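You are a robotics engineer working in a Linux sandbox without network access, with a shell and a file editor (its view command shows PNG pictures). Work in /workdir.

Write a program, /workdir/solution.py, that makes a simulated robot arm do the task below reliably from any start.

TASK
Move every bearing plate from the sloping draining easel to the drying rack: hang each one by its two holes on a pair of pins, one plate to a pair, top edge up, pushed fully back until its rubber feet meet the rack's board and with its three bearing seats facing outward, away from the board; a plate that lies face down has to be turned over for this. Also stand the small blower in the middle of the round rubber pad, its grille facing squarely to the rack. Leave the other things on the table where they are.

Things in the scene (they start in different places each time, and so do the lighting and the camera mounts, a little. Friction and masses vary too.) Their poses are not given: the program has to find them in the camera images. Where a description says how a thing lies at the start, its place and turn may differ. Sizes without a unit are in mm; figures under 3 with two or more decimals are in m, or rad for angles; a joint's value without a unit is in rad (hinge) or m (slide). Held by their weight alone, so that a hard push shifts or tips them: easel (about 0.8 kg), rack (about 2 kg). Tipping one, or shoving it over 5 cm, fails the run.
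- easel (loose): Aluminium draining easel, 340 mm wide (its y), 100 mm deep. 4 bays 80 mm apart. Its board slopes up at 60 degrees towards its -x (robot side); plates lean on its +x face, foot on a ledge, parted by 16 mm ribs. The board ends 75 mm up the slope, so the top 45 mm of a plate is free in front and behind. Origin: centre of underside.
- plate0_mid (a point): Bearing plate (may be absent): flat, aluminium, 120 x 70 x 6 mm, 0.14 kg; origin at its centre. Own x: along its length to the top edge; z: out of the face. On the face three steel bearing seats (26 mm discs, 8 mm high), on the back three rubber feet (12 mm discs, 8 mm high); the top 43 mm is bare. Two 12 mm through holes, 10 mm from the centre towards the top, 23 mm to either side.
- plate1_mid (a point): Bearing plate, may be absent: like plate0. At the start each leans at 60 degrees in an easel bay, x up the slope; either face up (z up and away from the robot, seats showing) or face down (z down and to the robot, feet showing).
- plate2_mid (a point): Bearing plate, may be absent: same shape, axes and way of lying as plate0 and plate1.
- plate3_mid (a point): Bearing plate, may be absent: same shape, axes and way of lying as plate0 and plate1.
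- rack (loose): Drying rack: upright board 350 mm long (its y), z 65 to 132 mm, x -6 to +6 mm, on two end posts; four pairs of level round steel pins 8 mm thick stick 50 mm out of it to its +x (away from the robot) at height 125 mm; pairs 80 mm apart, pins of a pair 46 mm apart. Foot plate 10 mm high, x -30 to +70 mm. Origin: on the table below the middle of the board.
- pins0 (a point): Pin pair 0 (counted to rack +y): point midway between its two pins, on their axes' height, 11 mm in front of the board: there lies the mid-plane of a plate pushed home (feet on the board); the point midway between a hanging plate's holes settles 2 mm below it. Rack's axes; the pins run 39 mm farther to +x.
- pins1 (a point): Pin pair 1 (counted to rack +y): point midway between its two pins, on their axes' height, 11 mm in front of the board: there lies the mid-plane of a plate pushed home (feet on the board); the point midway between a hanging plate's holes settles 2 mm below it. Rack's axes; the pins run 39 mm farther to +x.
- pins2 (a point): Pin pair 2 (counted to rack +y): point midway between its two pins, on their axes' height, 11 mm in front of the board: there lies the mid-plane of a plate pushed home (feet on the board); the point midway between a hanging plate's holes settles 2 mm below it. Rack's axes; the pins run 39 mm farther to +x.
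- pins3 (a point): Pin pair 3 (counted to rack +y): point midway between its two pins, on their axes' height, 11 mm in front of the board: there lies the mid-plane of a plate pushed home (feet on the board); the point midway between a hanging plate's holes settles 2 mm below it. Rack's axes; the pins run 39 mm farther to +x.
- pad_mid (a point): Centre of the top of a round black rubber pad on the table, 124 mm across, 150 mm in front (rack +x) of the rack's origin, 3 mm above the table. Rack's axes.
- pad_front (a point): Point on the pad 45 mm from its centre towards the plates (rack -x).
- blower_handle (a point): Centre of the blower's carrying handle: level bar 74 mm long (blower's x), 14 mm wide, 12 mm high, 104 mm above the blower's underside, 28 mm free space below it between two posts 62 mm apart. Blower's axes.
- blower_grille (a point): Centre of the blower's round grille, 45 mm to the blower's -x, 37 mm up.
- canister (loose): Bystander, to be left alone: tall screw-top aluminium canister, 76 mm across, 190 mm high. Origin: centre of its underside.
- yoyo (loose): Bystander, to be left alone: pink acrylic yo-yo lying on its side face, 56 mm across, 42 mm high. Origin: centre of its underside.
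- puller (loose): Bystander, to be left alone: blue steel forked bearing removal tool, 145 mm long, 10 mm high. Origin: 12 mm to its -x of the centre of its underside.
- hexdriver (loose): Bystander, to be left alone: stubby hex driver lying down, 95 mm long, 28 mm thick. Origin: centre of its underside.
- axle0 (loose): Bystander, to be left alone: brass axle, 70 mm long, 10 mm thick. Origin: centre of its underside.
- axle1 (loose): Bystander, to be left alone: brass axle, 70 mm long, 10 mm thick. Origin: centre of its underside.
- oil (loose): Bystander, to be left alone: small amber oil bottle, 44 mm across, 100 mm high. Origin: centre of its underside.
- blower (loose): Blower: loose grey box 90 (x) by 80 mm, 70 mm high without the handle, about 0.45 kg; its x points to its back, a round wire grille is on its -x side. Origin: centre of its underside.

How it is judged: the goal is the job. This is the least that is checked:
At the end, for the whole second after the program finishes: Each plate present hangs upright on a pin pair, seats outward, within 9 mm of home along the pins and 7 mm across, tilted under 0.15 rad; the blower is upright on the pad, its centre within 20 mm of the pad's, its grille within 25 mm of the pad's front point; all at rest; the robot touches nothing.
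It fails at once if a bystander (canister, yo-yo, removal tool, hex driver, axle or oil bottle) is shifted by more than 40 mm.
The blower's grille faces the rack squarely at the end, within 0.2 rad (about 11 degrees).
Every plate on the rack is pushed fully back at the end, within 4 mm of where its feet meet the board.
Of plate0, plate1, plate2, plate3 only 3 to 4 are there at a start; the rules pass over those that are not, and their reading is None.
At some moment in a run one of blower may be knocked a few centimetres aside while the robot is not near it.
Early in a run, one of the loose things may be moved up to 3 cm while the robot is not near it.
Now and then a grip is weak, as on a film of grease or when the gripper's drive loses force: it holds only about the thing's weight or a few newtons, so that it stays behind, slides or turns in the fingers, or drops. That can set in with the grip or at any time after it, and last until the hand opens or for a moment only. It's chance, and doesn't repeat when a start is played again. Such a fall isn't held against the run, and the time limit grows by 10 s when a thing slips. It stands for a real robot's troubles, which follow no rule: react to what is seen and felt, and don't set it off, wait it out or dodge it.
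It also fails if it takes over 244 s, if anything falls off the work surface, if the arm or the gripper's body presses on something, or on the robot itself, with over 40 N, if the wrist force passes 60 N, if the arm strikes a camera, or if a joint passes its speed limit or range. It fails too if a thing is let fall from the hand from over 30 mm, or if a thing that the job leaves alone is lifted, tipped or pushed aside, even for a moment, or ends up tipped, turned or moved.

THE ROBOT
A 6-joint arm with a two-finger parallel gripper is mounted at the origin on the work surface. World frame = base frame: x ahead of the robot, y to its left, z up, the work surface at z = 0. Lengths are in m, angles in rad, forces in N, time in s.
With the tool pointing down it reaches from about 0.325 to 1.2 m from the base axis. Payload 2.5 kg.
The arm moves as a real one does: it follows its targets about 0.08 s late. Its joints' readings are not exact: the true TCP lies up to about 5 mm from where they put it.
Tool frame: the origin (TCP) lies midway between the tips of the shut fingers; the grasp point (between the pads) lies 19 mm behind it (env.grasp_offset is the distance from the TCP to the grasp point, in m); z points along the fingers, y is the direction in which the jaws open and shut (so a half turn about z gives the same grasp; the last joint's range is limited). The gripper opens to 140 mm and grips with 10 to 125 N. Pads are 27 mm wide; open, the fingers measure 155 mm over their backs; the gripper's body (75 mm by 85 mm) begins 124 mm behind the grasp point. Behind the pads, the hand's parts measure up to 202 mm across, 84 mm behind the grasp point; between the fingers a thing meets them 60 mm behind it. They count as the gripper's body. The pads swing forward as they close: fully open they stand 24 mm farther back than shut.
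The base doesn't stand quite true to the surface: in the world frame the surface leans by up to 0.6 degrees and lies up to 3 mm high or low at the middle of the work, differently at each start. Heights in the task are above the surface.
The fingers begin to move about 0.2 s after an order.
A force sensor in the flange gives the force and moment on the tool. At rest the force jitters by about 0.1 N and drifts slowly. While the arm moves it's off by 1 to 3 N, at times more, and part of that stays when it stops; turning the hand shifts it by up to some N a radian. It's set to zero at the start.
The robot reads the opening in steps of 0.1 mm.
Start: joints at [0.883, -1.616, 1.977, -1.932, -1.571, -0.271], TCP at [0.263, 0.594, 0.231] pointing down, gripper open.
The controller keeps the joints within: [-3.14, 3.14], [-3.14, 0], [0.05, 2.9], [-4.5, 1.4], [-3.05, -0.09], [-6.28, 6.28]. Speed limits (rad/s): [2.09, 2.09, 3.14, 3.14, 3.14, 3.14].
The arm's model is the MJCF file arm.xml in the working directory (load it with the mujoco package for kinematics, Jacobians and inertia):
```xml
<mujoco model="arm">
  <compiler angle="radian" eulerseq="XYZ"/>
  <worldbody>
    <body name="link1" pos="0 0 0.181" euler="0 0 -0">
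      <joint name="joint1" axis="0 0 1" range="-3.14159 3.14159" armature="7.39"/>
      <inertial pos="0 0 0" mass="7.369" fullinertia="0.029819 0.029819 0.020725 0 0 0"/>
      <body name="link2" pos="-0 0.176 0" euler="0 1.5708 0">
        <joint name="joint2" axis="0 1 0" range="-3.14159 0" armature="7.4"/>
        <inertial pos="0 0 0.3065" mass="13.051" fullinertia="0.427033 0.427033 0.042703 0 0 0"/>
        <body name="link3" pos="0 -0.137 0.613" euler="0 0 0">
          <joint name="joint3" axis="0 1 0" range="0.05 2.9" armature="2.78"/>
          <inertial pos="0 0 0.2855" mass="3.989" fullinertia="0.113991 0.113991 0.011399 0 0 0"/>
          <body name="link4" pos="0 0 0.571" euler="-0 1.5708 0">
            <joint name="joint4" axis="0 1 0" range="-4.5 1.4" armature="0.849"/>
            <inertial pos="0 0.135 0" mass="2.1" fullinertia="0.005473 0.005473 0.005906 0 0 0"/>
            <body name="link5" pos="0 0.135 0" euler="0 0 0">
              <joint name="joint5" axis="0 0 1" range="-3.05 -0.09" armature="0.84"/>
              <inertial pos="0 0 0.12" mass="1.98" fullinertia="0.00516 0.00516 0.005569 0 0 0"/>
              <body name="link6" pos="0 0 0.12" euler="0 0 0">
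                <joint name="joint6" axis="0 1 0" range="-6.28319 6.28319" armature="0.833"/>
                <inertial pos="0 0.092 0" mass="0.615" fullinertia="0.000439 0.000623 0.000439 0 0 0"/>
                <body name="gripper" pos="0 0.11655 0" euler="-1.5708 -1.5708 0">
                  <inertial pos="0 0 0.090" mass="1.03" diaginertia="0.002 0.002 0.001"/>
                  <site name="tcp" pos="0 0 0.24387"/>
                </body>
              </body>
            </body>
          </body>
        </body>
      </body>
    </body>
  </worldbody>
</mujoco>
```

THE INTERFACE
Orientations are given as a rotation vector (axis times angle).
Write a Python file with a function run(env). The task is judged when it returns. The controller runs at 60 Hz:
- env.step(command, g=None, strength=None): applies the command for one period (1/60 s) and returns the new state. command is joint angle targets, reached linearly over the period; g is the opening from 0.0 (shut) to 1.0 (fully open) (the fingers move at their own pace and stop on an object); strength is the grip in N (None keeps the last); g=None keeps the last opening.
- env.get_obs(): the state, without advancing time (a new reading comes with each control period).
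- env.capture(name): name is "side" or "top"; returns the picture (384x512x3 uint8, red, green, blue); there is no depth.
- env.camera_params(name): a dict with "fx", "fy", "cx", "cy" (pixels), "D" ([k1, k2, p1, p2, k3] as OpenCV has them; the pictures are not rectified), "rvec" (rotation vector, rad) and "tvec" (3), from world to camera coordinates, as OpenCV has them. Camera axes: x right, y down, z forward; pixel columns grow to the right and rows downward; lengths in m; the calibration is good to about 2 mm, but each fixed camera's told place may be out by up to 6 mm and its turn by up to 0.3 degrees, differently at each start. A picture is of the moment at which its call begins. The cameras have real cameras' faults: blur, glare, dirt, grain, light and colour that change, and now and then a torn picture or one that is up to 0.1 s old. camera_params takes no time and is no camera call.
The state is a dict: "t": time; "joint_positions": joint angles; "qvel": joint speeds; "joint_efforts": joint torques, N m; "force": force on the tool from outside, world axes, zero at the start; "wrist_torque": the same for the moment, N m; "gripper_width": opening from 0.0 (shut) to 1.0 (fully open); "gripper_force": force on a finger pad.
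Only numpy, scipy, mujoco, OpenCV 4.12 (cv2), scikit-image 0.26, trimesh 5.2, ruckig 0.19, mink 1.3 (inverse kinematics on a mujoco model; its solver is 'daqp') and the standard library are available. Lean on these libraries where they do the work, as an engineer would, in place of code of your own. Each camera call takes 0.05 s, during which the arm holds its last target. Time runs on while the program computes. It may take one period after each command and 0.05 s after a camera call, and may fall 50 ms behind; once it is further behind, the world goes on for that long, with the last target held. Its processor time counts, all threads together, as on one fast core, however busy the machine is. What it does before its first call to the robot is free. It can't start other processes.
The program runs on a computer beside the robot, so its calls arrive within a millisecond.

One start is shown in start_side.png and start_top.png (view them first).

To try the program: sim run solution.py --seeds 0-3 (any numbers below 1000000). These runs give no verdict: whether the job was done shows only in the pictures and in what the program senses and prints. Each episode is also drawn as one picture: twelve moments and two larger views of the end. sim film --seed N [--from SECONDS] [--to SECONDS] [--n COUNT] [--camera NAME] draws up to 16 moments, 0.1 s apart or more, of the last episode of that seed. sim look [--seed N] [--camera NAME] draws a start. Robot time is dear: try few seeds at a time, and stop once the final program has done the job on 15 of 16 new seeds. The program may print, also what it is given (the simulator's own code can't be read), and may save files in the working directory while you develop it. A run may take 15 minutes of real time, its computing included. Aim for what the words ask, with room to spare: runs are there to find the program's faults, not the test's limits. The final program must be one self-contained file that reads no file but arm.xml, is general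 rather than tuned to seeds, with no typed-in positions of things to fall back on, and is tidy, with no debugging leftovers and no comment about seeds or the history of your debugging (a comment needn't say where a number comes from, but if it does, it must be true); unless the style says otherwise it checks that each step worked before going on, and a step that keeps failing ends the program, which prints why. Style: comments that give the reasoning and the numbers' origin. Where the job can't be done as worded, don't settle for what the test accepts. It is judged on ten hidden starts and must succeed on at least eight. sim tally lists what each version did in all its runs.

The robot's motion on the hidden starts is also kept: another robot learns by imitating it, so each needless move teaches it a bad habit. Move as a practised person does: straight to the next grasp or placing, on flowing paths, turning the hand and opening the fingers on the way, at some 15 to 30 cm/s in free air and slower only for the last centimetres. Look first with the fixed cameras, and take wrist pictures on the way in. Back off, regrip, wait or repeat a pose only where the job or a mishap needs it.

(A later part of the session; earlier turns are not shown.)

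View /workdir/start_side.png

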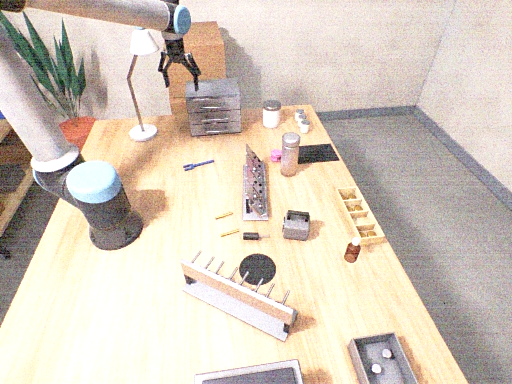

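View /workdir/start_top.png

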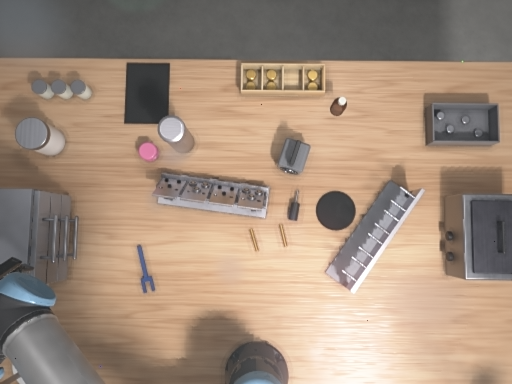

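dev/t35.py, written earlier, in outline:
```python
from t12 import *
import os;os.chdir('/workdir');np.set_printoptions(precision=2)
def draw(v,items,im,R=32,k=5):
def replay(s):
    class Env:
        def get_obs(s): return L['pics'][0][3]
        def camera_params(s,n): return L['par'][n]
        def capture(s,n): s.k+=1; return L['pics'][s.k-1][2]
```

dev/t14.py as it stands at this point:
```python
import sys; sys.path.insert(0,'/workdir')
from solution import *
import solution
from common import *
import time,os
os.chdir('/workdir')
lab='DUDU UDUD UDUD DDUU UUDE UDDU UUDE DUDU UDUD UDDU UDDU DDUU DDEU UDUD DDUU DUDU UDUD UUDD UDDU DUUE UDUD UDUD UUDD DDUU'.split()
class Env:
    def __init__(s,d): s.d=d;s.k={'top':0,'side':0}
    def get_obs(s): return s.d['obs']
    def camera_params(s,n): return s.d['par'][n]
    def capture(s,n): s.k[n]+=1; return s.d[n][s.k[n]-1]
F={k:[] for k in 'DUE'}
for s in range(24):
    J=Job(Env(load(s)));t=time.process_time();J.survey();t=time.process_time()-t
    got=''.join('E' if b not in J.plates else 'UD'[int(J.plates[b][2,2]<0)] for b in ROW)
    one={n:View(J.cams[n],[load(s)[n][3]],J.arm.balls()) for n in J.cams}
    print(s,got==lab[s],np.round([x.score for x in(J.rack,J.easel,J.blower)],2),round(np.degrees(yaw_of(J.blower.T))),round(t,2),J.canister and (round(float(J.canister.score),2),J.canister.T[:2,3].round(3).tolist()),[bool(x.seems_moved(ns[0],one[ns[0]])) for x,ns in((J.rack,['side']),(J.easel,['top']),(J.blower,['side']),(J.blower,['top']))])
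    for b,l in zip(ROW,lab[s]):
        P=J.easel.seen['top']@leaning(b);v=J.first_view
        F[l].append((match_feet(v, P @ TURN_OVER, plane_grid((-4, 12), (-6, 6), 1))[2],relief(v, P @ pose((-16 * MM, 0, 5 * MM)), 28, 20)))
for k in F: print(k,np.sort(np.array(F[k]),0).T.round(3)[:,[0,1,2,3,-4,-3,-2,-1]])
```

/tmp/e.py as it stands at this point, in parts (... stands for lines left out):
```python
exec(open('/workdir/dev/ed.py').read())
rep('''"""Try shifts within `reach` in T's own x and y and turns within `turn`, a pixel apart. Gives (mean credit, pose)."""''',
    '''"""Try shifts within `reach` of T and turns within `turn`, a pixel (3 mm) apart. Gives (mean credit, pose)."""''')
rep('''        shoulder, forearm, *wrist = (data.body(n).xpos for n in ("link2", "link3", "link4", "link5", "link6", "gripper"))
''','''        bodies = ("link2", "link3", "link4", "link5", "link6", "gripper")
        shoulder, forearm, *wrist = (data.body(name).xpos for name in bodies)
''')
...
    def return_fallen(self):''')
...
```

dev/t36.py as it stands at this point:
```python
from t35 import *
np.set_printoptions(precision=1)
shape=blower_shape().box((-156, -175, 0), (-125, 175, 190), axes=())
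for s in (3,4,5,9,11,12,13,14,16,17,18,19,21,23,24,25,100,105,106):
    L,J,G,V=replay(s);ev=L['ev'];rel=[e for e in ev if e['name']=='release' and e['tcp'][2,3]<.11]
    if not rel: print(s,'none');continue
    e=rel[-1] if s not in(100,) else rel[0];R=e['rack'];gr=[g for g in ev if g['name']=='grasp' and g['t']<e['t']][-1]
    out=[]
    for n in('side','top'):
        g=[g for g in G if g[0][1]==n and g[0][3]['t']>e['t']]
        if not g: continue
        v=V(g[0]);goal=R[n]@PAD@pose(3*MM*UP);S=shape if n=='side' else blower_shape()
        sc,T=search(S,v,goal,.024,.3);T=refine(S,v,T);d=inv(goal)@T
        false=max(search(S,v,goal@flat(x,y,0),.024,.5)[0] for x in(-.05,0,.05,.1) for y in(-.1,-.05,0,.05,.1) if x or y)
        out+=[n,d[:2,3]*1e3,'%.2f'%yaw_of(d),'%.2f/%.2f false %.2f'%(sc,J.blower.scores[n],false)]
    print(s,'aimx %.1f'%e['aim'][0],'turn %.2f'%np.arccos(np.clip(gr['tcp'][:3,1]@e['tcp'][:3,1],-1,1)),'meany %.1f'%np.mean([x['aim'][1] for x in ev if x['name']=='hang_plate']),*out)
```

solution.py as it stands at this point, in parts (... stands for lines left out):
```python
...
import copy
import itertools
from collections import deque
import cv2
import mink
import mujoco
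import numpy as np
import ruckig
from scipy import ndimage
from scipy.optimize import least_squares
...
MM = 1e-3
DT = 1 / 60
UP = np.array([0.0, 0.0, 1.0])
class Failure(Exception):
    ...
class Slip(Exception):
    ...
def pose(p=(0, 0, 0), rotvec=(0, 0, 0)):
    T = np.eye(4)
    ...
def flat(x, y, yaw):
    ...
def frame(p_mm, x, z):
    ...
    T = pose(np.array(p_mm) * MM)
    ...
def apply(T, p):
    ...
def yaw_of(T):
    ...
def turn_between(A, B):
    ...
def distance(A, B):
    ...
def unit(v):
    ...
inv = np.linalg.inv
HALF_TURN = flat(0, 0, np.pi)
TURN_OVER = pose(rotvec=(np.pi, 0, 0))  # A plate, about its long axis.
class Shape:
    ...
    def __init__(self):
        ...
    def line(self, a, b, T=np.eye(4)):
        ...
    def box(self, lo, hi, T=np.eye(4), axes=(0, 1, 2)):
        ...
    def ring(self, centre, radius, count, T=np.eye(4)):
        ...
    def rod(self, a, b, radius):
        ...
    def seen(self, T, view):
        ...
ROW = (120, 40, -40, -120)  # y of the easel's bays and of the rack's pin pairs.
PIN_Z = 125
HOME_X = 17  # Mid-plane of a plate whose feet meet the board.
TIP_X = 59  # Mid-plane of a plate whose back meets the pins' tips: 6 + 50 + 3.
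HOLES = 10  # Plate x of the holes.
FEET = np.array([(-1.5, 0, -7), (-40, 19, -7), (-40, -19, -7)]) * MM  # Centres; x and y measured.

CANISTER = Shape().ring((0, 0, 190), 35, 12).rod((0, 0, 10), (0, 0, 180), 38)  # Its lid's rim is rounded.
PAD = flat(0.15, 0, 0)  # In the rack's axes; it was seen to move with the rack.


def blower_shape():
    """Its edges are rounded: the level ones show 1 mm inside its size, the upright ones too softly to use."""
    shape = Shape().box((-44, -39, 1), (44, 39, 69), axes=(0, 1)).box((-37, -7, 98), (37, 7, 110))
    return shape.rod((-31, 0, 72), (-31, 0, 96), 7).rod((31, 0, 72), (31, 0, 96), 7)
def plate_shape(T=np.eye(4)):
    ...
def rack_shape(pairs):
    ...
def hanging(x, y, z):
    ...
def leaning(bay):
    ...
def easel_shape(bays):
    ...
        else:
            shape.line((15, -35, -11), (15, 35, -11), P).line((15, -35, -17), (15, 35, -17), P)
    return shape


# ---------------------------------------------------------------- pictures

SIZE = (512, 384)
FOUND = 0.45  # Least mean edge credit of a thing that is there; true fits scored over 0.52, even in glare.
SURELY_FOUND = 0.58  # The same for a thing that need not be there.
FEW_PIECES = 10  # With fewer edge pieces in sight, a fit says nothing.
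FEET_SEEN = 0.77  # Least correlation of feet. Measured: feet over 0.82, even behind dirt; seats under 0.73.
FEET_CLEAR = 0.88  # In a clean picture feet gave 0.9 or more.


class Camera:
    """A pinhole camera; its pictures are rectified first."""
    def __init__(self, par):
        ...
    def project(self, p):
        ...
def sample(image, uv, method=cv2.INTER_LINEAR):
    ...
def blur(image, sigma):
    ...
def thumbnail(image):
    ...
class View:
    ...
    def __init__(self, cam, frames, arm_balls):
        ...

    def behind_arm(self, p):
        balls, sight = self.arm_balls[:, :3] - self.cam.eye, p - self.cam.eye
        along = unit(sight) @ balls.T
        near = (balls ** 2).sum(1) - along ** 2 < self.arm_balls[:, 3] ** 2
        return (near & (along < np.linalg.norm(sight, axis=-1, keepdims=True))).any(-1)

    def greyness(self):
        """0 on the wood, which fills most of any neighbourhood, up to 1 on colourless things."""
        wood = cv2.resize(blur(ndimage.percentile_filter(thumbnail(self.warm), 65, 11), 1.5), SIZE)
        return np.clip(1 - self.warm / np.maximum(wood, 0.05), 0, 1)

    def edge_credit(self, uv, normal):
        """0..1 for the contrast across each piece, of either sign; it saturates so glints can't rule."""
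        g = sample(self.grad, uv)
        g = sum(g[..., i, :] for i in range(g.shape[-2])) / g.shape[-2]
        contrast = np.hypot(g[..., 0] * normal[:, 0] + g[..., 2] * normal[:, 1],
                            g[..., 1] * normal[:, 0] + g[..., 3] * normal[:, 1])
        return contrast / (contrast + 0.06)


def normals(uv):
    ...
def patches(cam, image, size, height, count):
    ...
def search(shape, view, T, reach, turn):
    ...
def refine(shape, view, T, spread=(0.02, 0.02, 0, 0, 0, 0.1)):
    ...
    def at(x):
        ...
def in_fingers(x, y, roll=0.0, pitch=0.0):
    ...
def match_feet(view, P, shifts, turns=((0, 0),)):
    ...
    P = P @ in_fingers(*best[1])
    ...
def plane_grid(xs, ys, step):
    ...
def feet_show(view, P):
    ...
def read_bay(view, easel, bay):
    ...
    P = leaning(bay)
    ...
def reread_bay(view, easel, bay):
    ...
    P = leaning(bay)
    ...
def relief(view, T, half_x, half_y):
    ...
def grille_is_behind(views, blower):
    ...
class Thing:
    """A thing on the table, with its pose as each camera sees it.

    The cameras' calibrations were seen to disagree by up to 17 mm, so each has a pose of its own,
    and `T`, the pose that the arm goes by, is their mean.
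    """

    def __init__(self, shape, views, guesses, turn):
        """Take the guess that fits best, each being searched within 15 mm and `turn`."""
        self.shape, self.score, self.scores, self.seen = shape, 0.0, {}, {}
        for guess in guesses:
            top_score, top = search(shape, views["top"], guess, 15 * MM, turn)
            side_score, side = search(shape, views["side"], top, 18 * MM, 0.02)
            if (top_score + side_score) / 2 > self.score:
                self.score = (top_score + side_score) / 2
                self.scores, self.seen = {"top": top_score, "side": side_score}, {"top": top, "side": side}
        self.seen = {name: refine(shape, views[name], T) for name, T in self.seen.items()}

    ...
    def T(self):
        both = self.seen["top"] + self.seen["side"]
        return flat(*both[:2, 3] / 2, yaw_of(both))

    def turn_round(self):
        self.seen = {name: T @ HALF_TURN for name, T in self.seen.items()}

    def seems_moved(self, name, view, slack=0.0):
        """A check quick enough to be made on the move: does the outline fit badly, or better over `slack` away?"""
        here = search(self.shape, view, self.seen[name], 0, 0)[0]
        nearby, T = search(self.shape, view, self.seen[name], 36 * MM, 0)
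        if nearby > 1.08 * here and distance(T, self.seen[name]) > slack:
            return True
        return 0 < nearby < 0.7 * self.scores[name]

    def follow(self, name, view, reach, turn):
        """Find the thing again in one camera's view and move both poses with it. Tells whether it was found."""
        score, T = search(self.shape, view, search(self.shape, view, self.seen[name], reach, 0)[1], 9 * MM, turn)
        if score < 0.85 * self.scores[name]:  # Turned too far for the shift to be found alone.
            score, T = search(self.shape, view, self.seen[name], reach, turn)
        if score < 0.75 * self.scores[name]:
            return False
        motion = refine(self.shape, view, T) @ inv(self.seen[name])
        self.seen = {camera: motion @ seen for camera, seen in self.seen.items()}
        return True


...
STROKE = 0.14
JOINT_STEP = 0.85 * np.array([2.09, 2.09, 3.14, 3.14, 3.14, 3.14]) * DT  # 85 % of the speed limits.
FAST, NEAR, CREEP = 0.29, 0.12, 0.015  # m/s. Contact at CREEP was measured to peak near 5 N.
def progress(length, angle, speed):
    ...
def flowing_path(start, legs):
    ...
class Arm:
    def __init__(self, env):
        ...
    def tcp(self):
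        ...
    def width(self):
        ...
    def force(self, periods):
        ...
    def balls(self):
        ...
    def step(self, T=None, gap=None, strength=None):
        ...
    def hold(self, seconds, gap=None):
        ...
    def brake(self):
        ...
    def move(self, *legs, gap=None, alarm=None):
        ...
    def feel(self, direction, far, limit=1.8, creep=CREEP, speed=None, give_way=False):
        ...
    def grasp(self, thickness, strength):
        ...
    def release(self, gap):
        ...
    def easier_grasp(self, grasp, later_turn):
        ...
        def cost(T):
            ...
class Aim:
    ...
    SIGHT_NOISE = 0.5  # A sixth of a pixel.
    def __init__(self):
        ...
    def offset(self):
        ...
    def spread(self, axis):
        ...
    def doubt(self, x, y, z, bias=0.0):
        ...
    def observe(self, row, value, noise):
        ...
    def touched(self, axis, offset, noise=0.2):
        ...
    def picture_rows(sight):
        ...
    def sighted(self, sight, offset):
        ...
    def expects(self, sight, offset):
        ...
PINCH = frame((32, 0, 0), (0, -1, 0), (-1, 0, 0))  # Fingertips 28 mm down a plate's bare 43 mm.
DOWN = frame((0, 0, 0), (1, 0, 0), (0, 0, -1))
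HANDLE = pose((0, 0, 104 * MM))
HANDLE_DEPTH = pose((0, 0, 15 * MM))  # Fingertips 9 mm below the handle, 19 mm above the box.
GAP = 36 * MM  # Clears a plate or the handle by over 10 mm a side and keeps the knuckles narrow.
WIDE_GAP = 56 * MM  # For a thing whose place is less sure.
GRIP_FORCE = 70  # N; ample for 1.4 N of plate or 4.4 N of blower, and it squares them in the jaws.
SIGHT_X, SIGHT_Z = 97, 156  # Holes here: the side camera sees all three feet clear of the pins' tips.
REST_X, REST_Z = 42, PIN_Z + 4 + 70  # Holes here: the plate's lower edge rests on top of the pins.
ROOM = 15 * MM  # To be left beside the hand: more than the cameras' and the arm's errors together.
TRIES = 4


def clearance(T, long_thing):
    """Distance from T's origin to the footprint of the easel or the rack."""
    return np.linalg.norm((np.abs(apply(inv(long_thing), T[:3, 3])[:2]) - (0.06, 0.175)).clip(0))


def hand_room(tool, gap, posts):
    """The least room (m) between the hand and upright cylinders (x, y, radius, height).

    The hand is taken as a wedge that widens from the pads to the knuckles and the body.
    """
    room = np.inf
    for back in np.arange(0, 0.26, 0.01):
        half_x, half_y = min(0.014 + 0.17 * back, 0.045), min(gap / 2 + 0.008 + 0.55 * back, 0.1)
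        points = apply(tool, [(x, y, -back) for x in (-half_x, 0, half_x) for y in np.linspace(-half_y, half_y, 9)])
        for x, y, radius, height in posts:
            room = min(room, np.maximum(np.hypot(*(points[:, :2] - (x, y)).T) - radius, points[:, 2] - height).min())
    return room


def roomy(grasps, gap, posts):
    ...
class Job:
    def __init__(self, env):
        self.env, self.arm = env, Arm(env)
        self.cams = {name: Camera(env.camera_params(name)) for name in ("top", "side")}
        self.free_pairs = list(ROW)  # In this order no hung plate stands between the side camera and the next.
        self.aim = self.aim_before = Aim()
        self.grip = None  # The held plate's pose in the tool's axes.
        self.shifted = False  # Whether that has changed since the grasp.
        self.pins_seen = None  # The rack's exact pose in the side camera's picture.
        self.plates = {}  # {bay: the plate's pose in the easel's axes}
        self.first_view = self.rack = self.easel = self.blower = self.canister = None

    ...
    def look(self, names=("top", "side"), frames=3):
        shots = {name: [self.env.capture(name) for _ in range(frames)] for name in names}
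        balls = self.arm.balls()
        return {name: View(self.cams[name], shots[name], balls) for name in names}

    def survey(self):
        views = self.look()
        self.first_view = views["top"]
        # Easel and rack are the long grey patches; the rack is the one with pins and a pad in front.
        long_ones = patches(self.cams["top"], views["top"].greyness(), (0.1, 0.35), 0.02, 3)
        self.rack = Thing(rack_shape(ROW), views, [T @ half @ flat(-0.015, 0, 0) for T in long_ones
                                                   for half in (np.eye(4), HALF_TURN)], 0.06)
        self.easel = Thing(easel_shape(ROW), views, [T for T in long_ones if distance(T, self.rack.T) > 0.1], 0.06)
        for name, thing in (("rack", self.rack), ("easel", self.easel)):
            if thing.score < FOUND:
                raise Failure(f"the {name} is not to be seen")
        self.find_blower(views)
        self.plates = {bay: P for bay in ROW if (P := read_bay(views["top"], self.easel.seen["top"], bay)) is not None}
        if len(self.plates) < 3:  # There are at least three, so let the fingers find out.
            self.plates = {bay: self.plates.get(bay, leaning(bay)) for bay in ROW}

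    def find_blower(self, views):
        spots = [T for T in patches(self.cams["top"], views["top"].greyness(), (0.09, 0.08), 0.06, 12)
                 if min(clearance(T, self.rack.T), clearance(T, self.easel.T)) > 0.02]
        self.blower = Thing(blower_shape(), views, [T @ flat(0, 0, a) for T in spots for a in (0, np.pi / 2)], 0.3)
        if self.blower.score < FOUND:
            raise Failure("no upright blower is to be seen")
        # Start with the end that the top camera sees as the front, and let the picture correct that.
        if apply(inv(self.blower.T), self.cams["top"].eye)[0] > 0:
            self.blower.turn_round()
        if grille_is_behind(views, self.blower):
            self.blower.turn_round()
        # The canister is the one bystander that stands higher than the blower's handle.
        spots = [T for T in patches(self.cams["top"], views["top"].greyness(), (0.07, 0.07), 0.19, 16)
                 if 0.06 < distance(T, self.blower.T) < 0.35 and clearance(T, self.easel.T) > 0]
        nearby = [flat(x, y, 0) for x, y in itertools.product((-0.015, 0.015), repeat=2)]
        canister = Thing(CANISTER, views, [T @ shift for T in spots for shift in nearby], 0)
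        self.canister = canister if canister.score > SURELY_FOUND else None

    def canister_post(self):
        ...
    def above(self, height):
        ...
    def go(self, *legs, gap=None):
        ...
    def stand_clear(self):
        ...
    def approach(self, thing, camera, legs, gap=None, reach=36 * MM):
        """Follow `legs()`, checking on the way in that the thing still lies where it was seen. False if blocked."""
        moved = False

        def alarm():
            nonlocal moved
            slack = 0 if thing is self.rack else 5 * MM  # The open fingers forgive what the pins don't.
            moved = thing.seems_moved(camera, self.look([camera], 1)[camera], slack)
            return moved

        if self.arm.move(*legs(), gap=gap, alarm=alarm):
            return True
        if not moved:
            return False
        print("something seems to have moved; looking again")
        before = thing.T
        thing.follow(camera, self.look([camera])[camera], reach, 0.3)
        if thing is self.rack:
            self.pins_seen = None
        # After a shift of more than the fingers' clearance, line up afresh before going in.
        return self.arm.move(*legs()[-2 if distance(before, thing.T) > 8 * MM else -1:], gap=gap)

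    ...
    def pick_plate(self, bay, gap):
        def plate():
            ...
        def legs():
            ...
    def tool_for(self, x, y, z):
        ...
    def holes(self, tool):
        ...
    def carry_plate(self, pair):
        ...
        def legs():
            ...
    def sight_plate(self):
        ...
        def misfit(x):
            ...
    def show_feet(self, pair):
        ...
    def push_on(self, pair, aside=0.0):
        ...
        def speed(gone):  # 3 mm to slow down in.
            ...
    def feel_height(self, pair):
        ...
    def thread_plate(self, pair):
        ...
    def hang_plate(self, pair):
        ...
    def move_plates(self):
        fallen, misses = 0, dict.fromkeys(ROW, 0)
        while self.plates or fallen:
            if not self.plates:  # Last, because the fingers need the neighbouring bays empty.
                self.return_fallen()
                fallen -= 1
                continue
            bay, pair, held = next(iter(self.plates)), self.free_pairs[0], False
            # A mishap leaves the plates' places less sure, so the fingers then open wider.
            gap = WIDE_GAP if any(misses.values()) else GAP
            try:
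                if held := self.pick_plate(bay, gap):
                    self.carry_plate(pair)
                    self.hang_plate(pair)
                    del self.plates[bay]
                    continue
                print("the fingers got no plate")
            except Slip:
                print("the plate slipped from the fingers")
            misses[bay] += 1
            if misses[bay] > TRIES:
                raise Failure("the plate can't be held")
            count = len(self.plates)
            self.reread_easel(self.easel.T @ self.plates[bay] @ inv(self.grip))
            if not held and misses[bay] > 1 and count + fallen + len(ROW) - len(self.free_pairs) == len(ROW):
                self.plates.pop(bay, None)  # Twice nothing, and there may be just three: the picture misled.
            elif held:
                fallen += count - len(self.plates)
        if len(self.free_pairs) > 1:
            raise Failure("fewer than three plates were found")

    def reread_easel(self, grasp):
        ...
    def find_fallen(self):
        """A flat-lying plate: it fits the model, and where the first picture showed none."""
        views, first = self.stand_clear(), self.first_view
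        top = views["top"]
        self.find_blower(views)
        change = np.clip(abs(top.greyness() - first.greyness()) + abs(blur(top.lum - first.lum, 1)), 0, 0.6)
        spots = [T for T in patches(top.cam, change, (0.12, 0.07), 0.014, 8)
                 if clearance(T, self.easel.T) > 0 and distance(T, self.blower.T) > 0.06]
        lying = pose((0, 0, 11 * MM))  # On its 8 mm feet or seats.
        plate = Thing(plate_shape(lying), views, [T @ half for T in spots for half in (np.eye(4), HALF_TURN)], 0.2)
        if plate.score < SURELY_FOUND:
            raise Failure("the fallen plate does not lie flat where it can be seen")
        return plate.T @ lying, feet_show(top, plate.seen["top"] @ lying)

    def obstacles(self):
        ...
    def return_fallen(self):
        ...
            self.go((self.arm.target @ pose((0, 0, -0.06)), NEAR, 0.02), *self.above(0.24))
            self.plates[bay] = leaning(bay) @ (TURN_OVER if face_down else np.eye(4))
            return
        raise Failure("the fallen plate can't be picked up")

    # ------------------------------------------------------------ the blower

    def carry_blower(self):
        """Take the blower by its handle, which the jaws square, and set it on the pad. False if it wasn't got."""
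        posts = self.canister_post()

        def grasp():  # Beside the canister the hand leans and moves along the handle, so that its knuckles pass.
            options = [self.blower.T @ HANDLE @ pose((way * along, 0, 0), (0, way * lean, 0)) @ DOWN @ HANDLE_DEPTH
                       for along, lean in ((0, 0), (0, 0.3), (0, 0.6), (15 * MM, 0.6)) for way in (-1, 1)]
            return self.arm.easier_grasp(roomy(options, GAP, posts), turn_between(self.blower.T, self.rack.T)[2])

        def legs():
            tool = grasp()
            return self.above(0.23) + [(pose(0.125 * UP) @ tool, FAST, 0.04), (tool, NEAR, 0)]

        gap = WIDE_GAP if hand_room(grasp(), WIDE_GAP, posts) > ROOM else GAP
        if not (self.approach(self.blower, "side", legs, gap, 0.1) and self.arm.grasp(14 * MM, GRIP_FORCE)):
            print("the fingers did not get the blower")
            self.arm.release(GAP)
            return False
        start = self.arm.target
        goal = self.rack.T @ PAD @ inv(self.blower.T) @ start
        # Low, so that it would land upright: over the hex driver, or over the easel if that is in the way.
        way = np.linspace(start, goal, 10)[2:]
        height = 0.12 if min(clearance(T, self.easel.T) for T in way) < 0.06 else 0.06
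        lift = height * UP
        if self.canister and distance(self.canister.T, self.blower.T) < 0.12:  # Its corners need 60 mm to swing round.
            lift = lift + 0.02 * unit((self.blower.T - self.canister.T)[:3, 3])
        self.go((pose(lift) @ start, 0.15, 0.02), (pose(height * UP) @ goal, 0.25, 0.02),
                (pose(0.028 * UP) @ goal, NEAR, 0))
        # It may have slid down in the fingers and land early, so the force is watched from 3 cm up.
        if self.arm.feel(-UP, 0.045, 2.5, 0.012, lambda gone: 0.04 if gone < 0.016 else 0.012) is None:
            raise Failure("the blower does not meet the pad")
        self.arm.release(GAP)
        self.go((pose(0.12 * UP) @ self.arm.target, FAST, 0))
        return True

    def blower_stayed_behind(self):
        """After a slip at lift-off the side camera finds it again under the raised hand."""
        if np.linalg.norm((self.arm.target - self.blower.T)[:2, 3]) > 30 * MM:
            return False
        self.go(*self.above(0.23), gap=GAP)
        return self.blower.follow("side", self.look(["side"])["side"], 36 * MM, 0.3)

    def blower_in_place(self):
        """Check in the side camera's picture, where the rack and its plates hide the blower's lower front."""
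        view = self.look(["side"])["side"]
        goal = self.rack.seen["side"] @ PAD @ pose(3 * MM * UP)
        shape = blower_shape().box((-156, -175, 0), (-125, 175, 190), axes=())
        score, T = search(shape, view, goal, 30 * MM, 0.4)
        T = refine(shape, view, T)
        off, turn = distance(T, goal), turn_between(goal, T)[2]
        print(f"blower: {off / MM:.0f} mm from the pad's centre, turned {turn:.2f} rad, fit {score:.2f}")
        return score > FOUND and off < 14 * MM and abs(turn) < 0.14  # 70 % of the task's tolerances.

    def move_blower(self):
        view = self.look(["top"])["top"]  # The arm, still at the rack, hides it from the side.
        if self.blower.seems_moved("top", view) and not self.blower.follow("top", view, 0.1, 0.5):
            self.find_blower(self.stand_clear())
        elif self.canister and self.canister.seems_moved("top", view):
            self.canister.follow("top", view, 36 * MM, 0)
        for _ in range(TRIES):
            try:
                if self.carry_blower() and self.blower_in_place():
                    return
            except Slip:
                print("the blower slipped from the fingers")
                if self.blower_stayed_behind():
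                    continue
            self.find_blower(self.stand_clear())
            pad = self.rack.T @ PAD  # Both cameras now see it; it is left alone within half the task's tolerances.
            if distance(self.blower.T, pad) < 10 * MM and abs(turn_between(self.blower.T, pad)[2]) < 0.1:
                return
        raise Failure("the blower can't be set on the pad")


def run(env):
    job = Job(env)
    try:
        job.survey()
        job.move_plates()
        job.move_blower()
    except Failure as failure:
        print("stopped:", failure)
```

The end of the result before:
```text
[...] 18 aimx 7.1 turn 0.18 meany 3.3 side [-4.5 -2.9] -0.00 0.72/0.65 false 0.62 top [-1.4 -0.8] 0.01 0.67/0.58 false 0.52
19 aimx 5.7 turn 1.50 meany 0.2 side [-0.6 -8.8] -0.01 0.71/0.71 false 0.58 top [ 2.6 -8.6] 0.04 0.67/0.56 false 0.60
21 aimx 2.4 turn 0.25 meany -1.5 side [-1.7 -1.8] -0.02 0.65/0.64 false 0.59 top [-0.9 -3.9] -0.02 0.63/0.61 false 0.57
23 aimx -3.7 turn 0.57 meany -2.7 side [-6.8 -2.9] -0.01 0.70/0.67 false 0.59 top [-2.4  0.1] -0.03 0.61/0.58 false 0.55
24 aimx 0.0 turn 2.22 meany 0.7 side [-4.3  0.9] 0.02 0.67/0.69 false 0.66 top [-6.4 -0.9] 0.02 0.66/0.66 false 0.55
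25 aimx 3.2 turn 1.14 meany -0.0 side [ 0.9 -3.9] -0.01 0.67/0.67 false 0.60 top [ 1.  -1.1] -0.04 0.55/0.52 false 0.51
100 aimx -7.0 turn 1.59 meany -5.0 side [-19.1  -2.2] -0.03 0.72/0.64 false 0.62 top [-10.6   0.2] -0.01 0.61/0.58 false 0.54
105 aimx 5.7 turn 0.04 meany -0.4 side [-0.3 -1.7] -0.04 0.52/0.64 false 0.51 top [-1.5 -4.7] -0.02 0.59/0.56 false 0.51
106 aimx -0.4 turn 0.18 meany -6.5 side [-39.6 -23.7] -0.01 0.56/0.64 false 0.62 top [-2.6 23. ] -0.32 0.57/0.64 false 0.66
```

```bash
cd /workdir/dev && cat > t37.py <<'E'
from t35 import *
import time
np.set_printoptions(precision=1)
def hide(v,T,c=.06):
    corners=np.array(list(itertools.product((-6,25),(-175,175),(0,173))))*MM
    cv2.fillConvexPoly(v.grad,cv2.convexHull(v.cam.project(apply(T,corners)).round().astype(np.int32)),(c,0,0,c))
def maps(shape,view,T,reach,turn):
    step=3*MM;ticks=np.arange(-round(reach/step),round(reach/step)+1)*step
    loc=np.array([(x,y,0) for x in ticks for y in ticks]);shifts=loc@T[:3,:3].T
    points=shape.seen(T,view)[:,1::3];M=[];A=np.linspace(-turn,turn,17)
    for angle in A:
        world=apply(T@flat(0,0,angle),points);uv=view.cam.project(world);moves=view.cam.project(world[:,0]+shifts[:,None])-uv[:,0]
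        M.append(view.edge_credit(uv+moves[:,:,None],normals(uv)).mean(1))
    return np.array(M),loc,A
for s in (3,4,12,17,18,19,21,23,24,25,100,105,106):
    L,J,G,V=replay(s);ev=L['ev'];R=ev[-1]['rack']
    for GG in ([G[-2:]] if s<100 else [G[5:7]]):
        M={}
        for g in GG:
            n=g[0][1];v=V(g);hide(v,R[n]);M[n],loc,A=maps(blower_shape(),v,R[n]@PAD@pose(3*MM*UP),.11,.5)
        # tolerate a step of disagreement between the cameras
        k=int(np.sqrt(len(loc)));D={n:ndimage.maximum_filter(m.reshape(-1,k,k),(1,3,3)).reshape(len(A),-1) for n,m in M.items()}
        o=[]
        for name,m in(('side',M['side']),('top',M['top']),('joint',(M['side']+M['top'])/2),('jmax',(D['side']+M['top'])/2)):
            a,i=np.unravel_index(m.argmax(),m.shape);far=np.linalg.norm(loc-loc[i],axis=1)>.02
            o+=[name,loc[i,:2]*1e3,'%.2f: %.2f/%.2f |'%(A[a],m.max(),m[:,far].max())]
        print(s,*o)
E
OMP_NUM_THREADS=1 python t37.py
```

```text
3 side [-3. -3.] 0.06: 0.62/0.59 | top [ 0. -3.] 0.00: 0.65/0.55 | joint [-3. -3.] 0.00: 0.63/0.53 | jmax [ 0. -3.] 0.00: 0.63/0.55 |
4 side [0. 0.] 0.00: 0.67/0.57 | top [0. 0.] 0.00: 0.66/0.56 | joint [0. 0.] 0.00: 0.66/0.52 | jmax [0. 0.] 0.00: 0.66/0.53 |
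12 side [ 0. -3.] 0.00: 0.63/0.54 | top [3. 0.] 0.06: 0.61/0.56 | joint [ 0. -3.] 0.00: 0.61/0.51 | jmax [0. 0.] 0.00: 0.61/0.52 |
17 side [-6. -3.] 0.00: 0.62/0.54 | top [0. 3.] 0.00: 0.64/0.52 | joint [-3.  0.] 0.00: 0.62/0.50 | jmax [0. 3.] 0.00: 0.63/0.50 |
18 side [3. 0.] 0.00: 0.60/0.55 | top [0. 0.] 0.00: 0.67/0.58 | joint [0. 0.] 0.00: 0.63/0.51 | jmax [0. 0.] 0.00: 0.64/0.53 |
19 side [ 0. -9.] 0.00: 0.63/0.55 | top [ 3. -9.] 0.00: 0.67/0.65 | joint [ 3. -9.] 0.00: 0.65/0.54 | jmax [ 3. -9.] 0.00: 0.65/0.54 |
21 side [-3.  0.] 0.00: 0.61/0.57 | top [ 0. -6.] 0.00: 0.63/0.59 | joint [0. 0.] 0.00: 0.62/0.54 | jmax [ 0. -3.] 0.00: 0.62/0.54 |
23 side [-3. -3.] 0.00: 0.64/0.54 | top [-3.  0.] 0.00: 0.61/0.56 | joint [-3.  0.] 0.00: 0.62/0.50 | jmax [-3.  0.] 0.00: 0.62/0.51 |
24 side [-6.  0.] 0.06: 0.62/0.59 | top [-3.  0.] 0.00: 0.66/0.57 | joint [-3.  0.] 0.00: 0.63/0.52 | jmax [-3.  0.] 0.06: 0.64/0.53 |
25 side [ 0. -3.] 0.00: 0.65/0.55 | top [0. 0.] 0.00: 0.55/0.51 | joint [ 3. -3.] 0.00: 0.59/0.48 | jmax [0. 0.] 0.00: 0.60/0.50 |
100 side [-15.   0.] 0.00: 0.62/0.53 | top [-12.   0.] 0.00: 0.61/0.54 | joint [-12.   0.] 0.00: 0.61/0.49 | jmax [-12.   0.] 0.00: 0.61/0.50 |
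105 side [-6. 48.] 0.00: 0.59/0.55 | top [-6. 51.] 0.00: 0.59/0.49 | joint [-6. 48.] 0.00: 0.59/0.47 | jmax [-6. 51.] 0.00: 0.59/0.47 |
106 side [-39. -24.] 0.00: 0.59/0.53 | top [-33. -21.] 0.00: 0.65/0.58 | joint [-33. -21.] -0.06: 0.61/0.52 | jmax [-33. -21.] 0.00: 0.62/0.52 |
```

```bash
cd /workdir && cp solution.py dev/sol_v10.py && cat > /tmp/e.py <<'E'
exec(open('/workdir/dev/ed.py').read())
rep('''    def greyness(self):''','''    def screen(self, corners):
        """Give edges behind a convex body, whatever their direction, a credit of a half: neither for nor against."""
        outline = cv2.convexHull(self.cam.project(corners).round().astype(np.int32))
        cv2.fillConvexPoly(self.grad, outline, (FAIR_CONTRAST, 0, 0, FAIR_CONTRAST))

    def greyness(self):''')
rep('contrast / (contrast + 0.06)','contrast / (contrast + FAIR_CONTRAST)')
rep('''SIZE = (512, 384)
''','''SIZE = (512, 384)
FAIR_CONTRAST = 0.06  # The change in brightness per pixel that earns an edge half the full credit.
''')
rep('''PAD = flat(0.15, 0, 0)''','''LOADED_RACK = np.array(list(itertools.product((-6, 25), (-175, 175), (0, 173)))) * MM  # Board and hung plates.
PAD = flat(0.15, 0, 0)''')
between('    def __init__(self, shape, views, guesses, turn):','            if (top_score + side_score)','''    def __init__(self, shape, views, guesses, turn, like=None):
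        """Take the guess that fits best, each being searched within 15 mm and `turn`.

        A thing `like` it, already found, tells how the cameras disagree, which narrows the search.
        """
        self.shape, self.score, self.scores, self.seen = shape, 0.0, {}, {}
        to_side, reach = (like.seen["side"] @ inv(like.seen["top"]), 6 * MM) if like else (np.eye(4), 18 * MM)
        for guess in guesses:
            top_score, top = search(shape, views["top"], guess, 15 * MM, turn)
            side_score, side = search(shape, views["side"], to_side @ top, reach, 0.02)
''')
rep('''        return {name: View(self.cams[name], shots[name], balls) for name in names}
''','''        views = {name: View(self.cams[name], shots[name], balls) for name in names}
        if self.plates_hung:  # From then on the rack is only in the way of seeing the blower.
            for name, view in views.items():
                view.screen(apply(self.rack.seen[name], LOADED_RACK))
        return views
''')
rep('''        self.first_view = self.rack''','''        self.plates_hung = False
        self.first_view = self.rack''')
rep('''            raise Failure("fewer than three plates were found")
''','''            raise Failure("fewer than three plates were found")
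        self.plates_hung = True
''')
rep('''        self.find_blower(views)
        self.plates =''','''        self.blower = self.spot_blower(views)
        # Start with the end that the top camera sees as the front, and let the picture correct that.
        if apply(inv(self.blower.T), self.cams["top"].eye)[0] > 0:
            self.blower.turn_round()
        if grille_is_behind(views, self.blower):
            self.blower.turn_round()
        self.find_canister(views)
        self.plates =''')
between('    def find_blower(self, views):','''        spots = [T for T in patches(self.cams["top"], views["top"].greyness(), (0.07''','''    def spot_blower(self, views):
        """The blower, wherever it stands, with either end as its front."""
        spots = [T for T in patches(self.cams["top"], views["top"].greyness(), (0.09, 0.08), 0.06, 12)
                 if min(clearance(T, self.rack.T), clearance(T, self.easel.T)) > 0.02]
        blower = Thing(blower_shape(), views, [T @ flat(0, 0, a) for T in spots for a in (0, np.pi / 2)], 0.3)
        if blower.score < FOUND:
            raise Failure("no upright blower is to be seen")
        return blower

    def refind_blower(self, views):
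        """After a knock or a fall. Knocks were seen to move it by up to 11 cm and turn it by up to 0.45 rad."""
        last, ticks = self.blower.T, np.linspace(-0.12, 0.12, 9)
        guesses = [last @ flat(x, y, 0) for x, y in itertools.product(ticks, ticks) if np.hypot(x, y) < 0.13]
        self.blower = Thing(blower_shape(), views, guesses, 0.5, self.rack)
        if self.blower.score < FOUND_AGAIN:
            self.blower = max(self.blower, self.spot_blower(views), key=lambda blower: blower.score)
        if self.blower.T[:3, 0] @ last[:3, 0] < 0:  # Its grille may be hidden now, but it can't have spun round.
            self.blower.turn_round()
        self.find_canister(views)

    def find_canister(self, views):
        """It is the one bystander that stands higher than the blower's handle."""
''')
rep('''FEW_PIECES = 10''','''FOUND_AGAIN = 0.56  # The same for the blower near where it was; false fits beside the pad reached 0.55.
FEW_PIECES = 10''')
rep('''        self.find_blower(views)
        change''','''        self.refind_blower(views)
        change''')
rep('''        thing.follow(camera, self.look([camera])[camera], reach, 0.3)
''','''        if not thing.follow(camera, self.look([camera])[camera], reach, 0.3) and thing is self.blower:
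            return False  # Easel and rack can't have gone far; the blower can.
''')
between('    def carry_blower(self):','def run(env)','''    def carry_blower(self):
        """Take the blower by its handle, which the jaws square, and set it on the pad. False if it wasn't got."""
        # Pushing the plates home has shown how far, along the pins, the arm is from where the cameras put it.
        correction = pose(-self.rack.T[:3, 0] * self.aim.offset[0] * MM)
        posts = self.canister_post()

        def grasp():  # Beside the canister the hand leans and moves along the handle, so that its knuckles pass.
            options = [self.blower.T @ HANDLE @ pose((way * along, 0, 0), (0, way * lean, 0)) @ DOWN @ HANDLE_DEPTH
                       for along, lean in ((0, 0), (0, 0.3), (0, 0.6), (15 * MM, 0.6)) for way in (-1, 1)]
            return self.arm.easier_grasp(roomy(options, GAP, posts), turn_between(self.blower.T, self.rack.T)[2])

        def legs():  # Slowly once the fingertips could meet the handle: at NEAR such a bump was measured at 60 N.
            tool = correction @ grasp()
            return self.above(0.23) + [(pose(0.125 * UP) @ tool, FAST, 0.04), (pose(0.032 * UP) @ tool, NEAR, 0.008),
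                                       (tool, 0.045, 0)]

        gap = WIDE_GAP if hand_room(grasp(), WIDE_GAP, posts) > ROOM else GAP
        if not (self.approach(self.blower, "side", legs, gap, 0.1) and self.arm.grasp(14 * MM, GRIP_FORCE)):
            print("the fingers did not get the blower")
            self.arm.release(gap)
            return False
        start = self.arm.target
        goal = correction @ self.rack.T @ PAD @ inv(correction @ self.blower.T) @ start
        # Low, so that it would land upright: over the hex driver, or over the easel if that is in the way.
        way = np.linspace(start, goal, 10)[2:]
        height = 0.12 if min(clearance(T, self.easel.T) for T in way) < 0.06 else 0.06
        lift = height * UP
        if self.canister and distance(self.canister.T, self.blower.T) < 0.12:  # Its corners need 60 mm to swing round.
            lift = lift + 0.02 * unit((self.blower.T - self.canister.T)[:3, 3])
        try:
            self.go((pose(lift) @ start, 0.15, 0.02), (pose(height * UP) @ goal, 0.25, 0.02),
                    (pose(0.028 * UP) @ goal, NEAR, 0))
            # It may have slid down in the fingers and land early, so the force is watched from 3 cm up.
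            if self.arm.feel(-UP, 0.045, 2.5, 0.012, lambda gone: 0.04 if gone < 0.016 else 0.012) is None:
                raise Failure("the blower does not meet the pad")
        finally:  # Set down or dropped, it has come this far.
            self.blower.move(self.arm.target @ inv(start))
        self.arm.release(GAP)
        self.go((pose(0.12 * UP) @ self.arm.target, FAST, 0))
        return True

    def blower_stayed_behind(self, before):
        """After a slip at lift-off the side camera finds it again under the raised hand."""
        if distance(before, self.blower.T) > 20 * MM:
            return False
        self.go(*self.above(0.23), gap=GAP)
        self.arm.hold(0.15)
        return self.blower.follow("side", self.look(["side"])["side"], 36 * MM, 0.3)

    def blower_in_place(self):
        """Check with the side camera, which sees under the hand, that it fits on the pad better than anywhere near."""
        self.arm.hold(0.15)
        view = self.look(["side"])["side"]
        pad = self.rack.seen["side"] @ PAD  # Its rounded top shows about 3 mm low, which cancels the pad's height.
        score, T = search(self.blower.shape, view, pad, 0.1, 0.5)
        return score > FOUND and stands_on(refine(self.blower.shape, view, T), pad)

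    def move_blower(self):
        view = self.look(["top"])["top"]  # The arm, still at the rack, hides it from the side.
        if self.blower.seems_moved("top", view) and not self.blower.follow("top", view, 0.1, 0.5):
            self.refind_blower(self.stand_clear())
        elif self.canister and self.canister.seems_moved("top", view):
            self.canister.follow("top", view, 36 * MM, 0)
        for _ in range(TRIES):
            before = self.blower.T
            try:
                if self.carry_blower() and self.blower_in_place():
                    return
            except Slip:
                print("the blower slipped from the fingers")
                if self.blower_stayed_behind(before):
                    continue
            self.refind_blower(self.stand_clear())
            if stands_on(self.blower.T, self.rack.T @ PAD):
                return
        raise Failure("the blower can't be set on the pad")


''')
rep('''def hand_room(''','''def stands_on(blower, pad):
    """Within 70 % of the task's tolerances, which leaves room for the cameras' error."""
    off, turn = distance(blower, pad), turn_between(pad, blower)[2]
    print(f"the blower is {off / MM:.0f} mm from the pad's centre, turned {turn:.2f} rad")
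    return off < 14 * MM and abs(turn) < 0.14


def hand_room(''')
rep('''        motion = refine(self.shape, view, T) @ inv(self.seen[name])
        self.seen = {camera: motion @ seen for camera, seen in self.seen.items()}
''','''        self.move(refine(self.shape, view, T) @ inv(self.seen[name]))
''')
rep('''    def seems_moved(''','''    def move(self, motion):
        """Shift and turn it on the table; any rise in `motion` is ignored."""
        motion = flat(*motion[:2, 3], yaw_of(motion))
        self.seen = {name: motion @ T for name, T in self.seen.items()}

    def seems_moved(''')
save()
E
python /tmp/e.py; awk 'length>120{print FNR": "length}' solution.py; grep -n find_blower solution.py dev/hook.py dev/drop.py; cat dev/drop.py
cd dev; cat > t38.py <<'E'
from t35 import *
import time,io,contextlib
np.set_printoptions(precision=1);rng=np.random.default_rng(0)
for s in (3,4,5,9,11,12,13,14,16,17,18,19,21,23,24,25,100,105,106):
    L,J,G,V=replay(s);ev=L['ev'];R=J.rack.seen=ev[-1]['rack']
    e=[e for e in ev if e['name']=='release' and e['tcp'][2,3]<.11][0 if s>=100 else -1]
    def W(g): v=V(g);v.screen(apply(R[g[0][1]],LOADED_RACK));return v
    g=[g for g in G if g[0][1]=='side' and g[0][3]['t']>e['t']][0];v=W(g);pad=R['side']@PAD
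    t=time.process_time();sc,T=search(J.blower.shape,v,pad,.1,.5);d=inv(pad)@refine(J.blower.shape,v,T);t=time.process_time()-t
    o=[s,'check',d[:2,3]*1e3,'%.2f sc %.2f %.2fs'%(yaw_of(d),sc,t)]
    GG=G[-2:] if s<100 else G[5:7]
    if GG[0][0][1]=='top' and GG[1][0][1]=='side' and GG[0][0][3]['t']>e['t']:
        views={g[0][1]:W(g) for g in GG};pad=J.rack.T@PAD;o+=['refind']
        for k in range(3):
            st=pad@flat(*rng.uniform(-.06,.06,2),rng.uniform(-.3,.3)) if k else pad
            J.blower.seen={n:st for n in views};t=time.process_time();J.refind_blower(views);t=time.process_time()-t;d=inv(pad)@J.blower.T
            o+=[d[:2,3]*1e3,'%.2f sc %.2f |'%(yaw_of(d),J.blower.score)]
        tk=np.linspace(-.12,.12,9);c=[Thing(blower_shape(),views,[pad@flat(x,y,0)],.5,J.rack) for x in tk for y in tk]
        o+=['false %.2f'%max(x.score for x in c if distance(x.T,J.blower.T)>.02),'%.1fs'%t]
    print(*o)
E
OMP_NUM_THREADS=1 python t38.py; OMP_NUM_THREADS=1 python t14.py | cut -c1-60
```

```text
solution.py:856:    def refind_blower(self, views):
solution.py:1159:        self.refind_blower(views)
solution.py:1281:            self.refind_blower(self.stand_clear())
solution.py:1293:            self.refind_blower(self.stand_clear())
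# Fault injection: let go of the second plate at some point of its carry.
_astep=Arm.step; ST=dict(n=0,carry=0,done=False)
_carry=Job.carry_plate
def carry(self,pair):
    ST['carry']+=1; ST['n']=0; _carry(self,pair)
Job.carry_plate=carry
def astep(self,T=None,gap=None,strength=None):
    if TAG[0]=='carry_plate' and ST['carry']==2 and not ST['done']:
        ST['n']+=1; when=[1,20,45,75,100,125,150,175][int(abs(self.env.camera_params('top')['tvec'][0])*1e6)%8]
        if ST['n']==when: print('INJECT',when); ST['open']=0
    if 'open' in ST and not ST['done']:
        ST['open']+=1; gap=.009 if ST['open']<16 else 0.0; ST['done']=ST['open']>=16
    _astep(self,T,gap,strength)
Arm.step=astep
_bstep=Arm.step; SB=dict(n=0)
def bstep(self,T=None,gap=None,strength=None):
    if TAG[0]=='move_blower' and (self.held_width or SB['n']>=70) and SB['n']<90:
        SB['n']+=1
        if SB['n']==70: print('INJECT blower')
        if SB['n']>=70: gap=.022 if SB['n']<89 else 0.0
    _bstep(self,T,gap,strength)
Arm.step=bstep
3 check [-7.6 -2.8] 0.04 sc 0.62 0.41s refind [-3.7 -3.1] 0.02 sc 0.64 | [-3.2 -3.3] -0.00 sc 0.64 | [-3. -3.] 0.01 sc 0.64 | false 0.51 0.9s
4 check [-1.  -0.6] -0.01 sc 0.66 0.39s refind [-0.4 -0.9] 0.02 sc 0.66 | [-0.3 -1. ] 0.01 sc 0.67 | [-0.1 -0.9] 0.01 sc 0.66 | false 0.50 1.0s
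5 check [-4.3 -3.8] -0.02 sc 0.60 0.41s
9 check [-4.1 -5.3] -0.02 sc 0.63 0.44s
11 check [-0.3 -1.6] -0.00 sc 0.63 0.44s
12 check [ 1.9 -0.7] 0.00 sc 0.62 0.44s refind [ 2.8 -0.9] 0.02 sc 0.61 | [1.6 0.5] -0.05 sc 0.61 | [ 1.7 -0.1] -0.03 sc 0.61 | false 0.51 0.9s
13 check [-9.6 -7.2] 0.00 sc 0.63 0.42s
14 check [-1.4 -2.3] -0.03 sc 0.63 0.44s
16 check [-5.6 -2.5] -0.01 sc 0.66 0.36s
17 check [-2.9 -0.7] -0.02 sc 0.63 0.40s refind [-2.  0.] -0.01 sc 0.63 | [-1.7  0.1] -0.02 sc 0.62 | [-1.3  0.1] -0.02 sc 0.63 | false 0.50 0.9s
18 check [ 2.8 -1. ] -0.03 sc 0.63 0.45s refind [ 0.2 -1. ] -0.01 sc 0.64 | [ 0.1 -0.9] -0.02 sc 0.63 | [ 0.3 -0.8] -0.02 sc 0.63 | false 0.55 1.0s
19 check [-0.4 -8.2] -0.02 sc 0.63 0.43s refind [ 1.5 -8.6] 0.01 sc 0.65 | [ 1.8 -8.2] 0.01 sc 0.65 | [ 2.8 -8.3] 0.00 sc 0.64 | false 0.56 0.9s
21 check [ 0.4 -0.1] -0.00 sc 0.62 0.39s refind [-0.4 -2.4] -0.02 sc 0.63 | [-0.7 -2.5] -0.02 sc 0.62 | [ 0.1 -2.3] -0.01 sc 0.63 | false 0.54 0.8s
23 check [-1.6 -1.5] -0.03 sc 0.64 0.42s refind [-1.8 -1.1] -0.03 sc 0.62 | [-1.9 -1.1] -0.03 sc 0.63 | [-1.4 -1. ] -0.02 sc 0.62 | false 0.51 1.0s
24 check [-3.4  1.2] 0.00 sc 0.64 0.42s refind [-6.2 -0.5] -0.00 sc 0.64 | [-5.1  0.1] 0.02 sc 0.64 | [-5.   0.1] 0.02 sc 0.65 | false 0.51 0.9s
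25 check [ 2.8 -2.7] -0.02 sc 0.64 0.41s refind [ 1.9 -2.2] -0.05 sc 0.60 | [ 1.9 -2.3] -0.05 sc 0.59 | [ 1.9 -2.2] -0.05 sc 0.59 | false 0.50 0.9s
100 check [-13.9  -1.1] -0.05 sc 0.63 0.42s refind [-12.2  -0.3] -0.03 sc 0.61 | [-12.6  -0.4] -0.03 sc 0.61 | [-12.6  -0.4] -0.02 sc 0.62 | false 0.51 0.9s
105 check [-99.   69.3] 0.42 sc 0.50 0.44s refind [-4.6 49.3] -0.03 sc 0.59 | [-4.8 49. ] -0.04 sc 0.60 | [-4.2 49.1] -0.01 sc 0.59 | false 0.48 1.0s
106 check [-38.1 -23.4] -0.01 sc 0.58 0.45s refind [-34.  -21.9] -0.02 sc 0.62 | [-35.5 -22.5] -0.01 sc 0.63 | [-35.  -22.5] -0.00 sc 0.63 | false 0.53 0.9s
0 True [0.73 0.63 0.57] -19 0.87 (0.66, [0.734, 0.225]) [Fal
1 True [0.72 0.67 0.7 ] -18 0.99 (0.67, [0.733, 0.266]) [Fal
2 True [0.69 0.68 0.64] 33 0.9 (0.67, [0.722, 0.198]) [False
3 True [0.7  0.69 0.66] -14 0.84 (0.71, [0.719, 0.228]) [Fal
4 True [0.73 0.65 0.65] 33 0.87 (0.71, [0.716, 0.222]) [Fals
5 True [0.65 0.65 0.62] -26 0.94 (0.64, [0.716, 0.266]) [Fal
6 True [0.75 0.66 0.69] 8 0.94 (0.72, [0.781, 0.216]) [False
7 True [0.69 0.66 0.65] -33 0.86 (0.65, [0.776, 0.274]) [Fal
8 True [0.73 0.65 0.67] -16 0.82 (0.75, [0.766, 0.247]) [Fal
9 True [0.68 0.62 0.63] 17 0.96 (0.63, [0.766, 0.216]) [Fals
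10 True [0.66 0.69 0.64] -6 0.91 (0.73, [0.773, 0.258]) [Fal
11 True [0.59 0.6  0.56] -31 0.89 None [False, False, False,
12 True [0.7  0.64 0.63] 23 0.94 (0.69, [0.763, 0.252]) [Fal
13 True [0.72 0.7  0.62] 21 0.96 (0.74, [0.742, 0.224]) [Fal
14 True [0.71 0.68 0.63] 20 1.01 (0.71, [0.741, 0.227]) [Fal
15 True [0.71 0.6  0.58] 11 0.89 (0.7, [0.769, 0.227]) [Fals
16 True [0.71 0.65 0.65] 21 0.84 (0.7, [0.752, 0.206]) [Fals
17 True [0.7  0.71 0.63] 31 0.92 (0.67, [0.707, 0.228]) [Fal
18 True [0.69 0.62 0.61] 45 0.89 (0.65, [0.711, 0.256]) [Fal
19 True [0.73 0.63 0.63] -9 0.91 (0.71, [0.74, 0.221]) [Fals
20 True [0.73 0.61 0.63] 4 0.97 (0.7, [0.715, 0.255]) [False
21 True [0.69 0.64 0.63] 36 0.9 (0.66, [0.75, 0.264]) [False
22 True [0.66 0.7  0.66] -43 0.9 (0.7, [0.748, 0.217]) [Fals
23 True [0.71 0.68 0.62] 15 0.91 (0.66, [0.735, 0.214]) [Fal
D [[0.908 0.927 0.932 0.94  0.967 0.969 0.972 0.973]
 [0.059 0.135 0.137 0.137 0.26  0.265 0.384 0.437]]
U [[-0.112  0.084  0.09   0.091  0.634  0.676  0.7    0.72 ]
 [ 0.069  0.083  0.095  0.095  0.2    0.218  0.231  0.237]]
E [[0.297 0.311 0.327 0.465 0.297 0.311 0.327 0.465]
 [0.013 0.016 0.02  0.03  0.013 0.016 0.02  0.03 ]]
```

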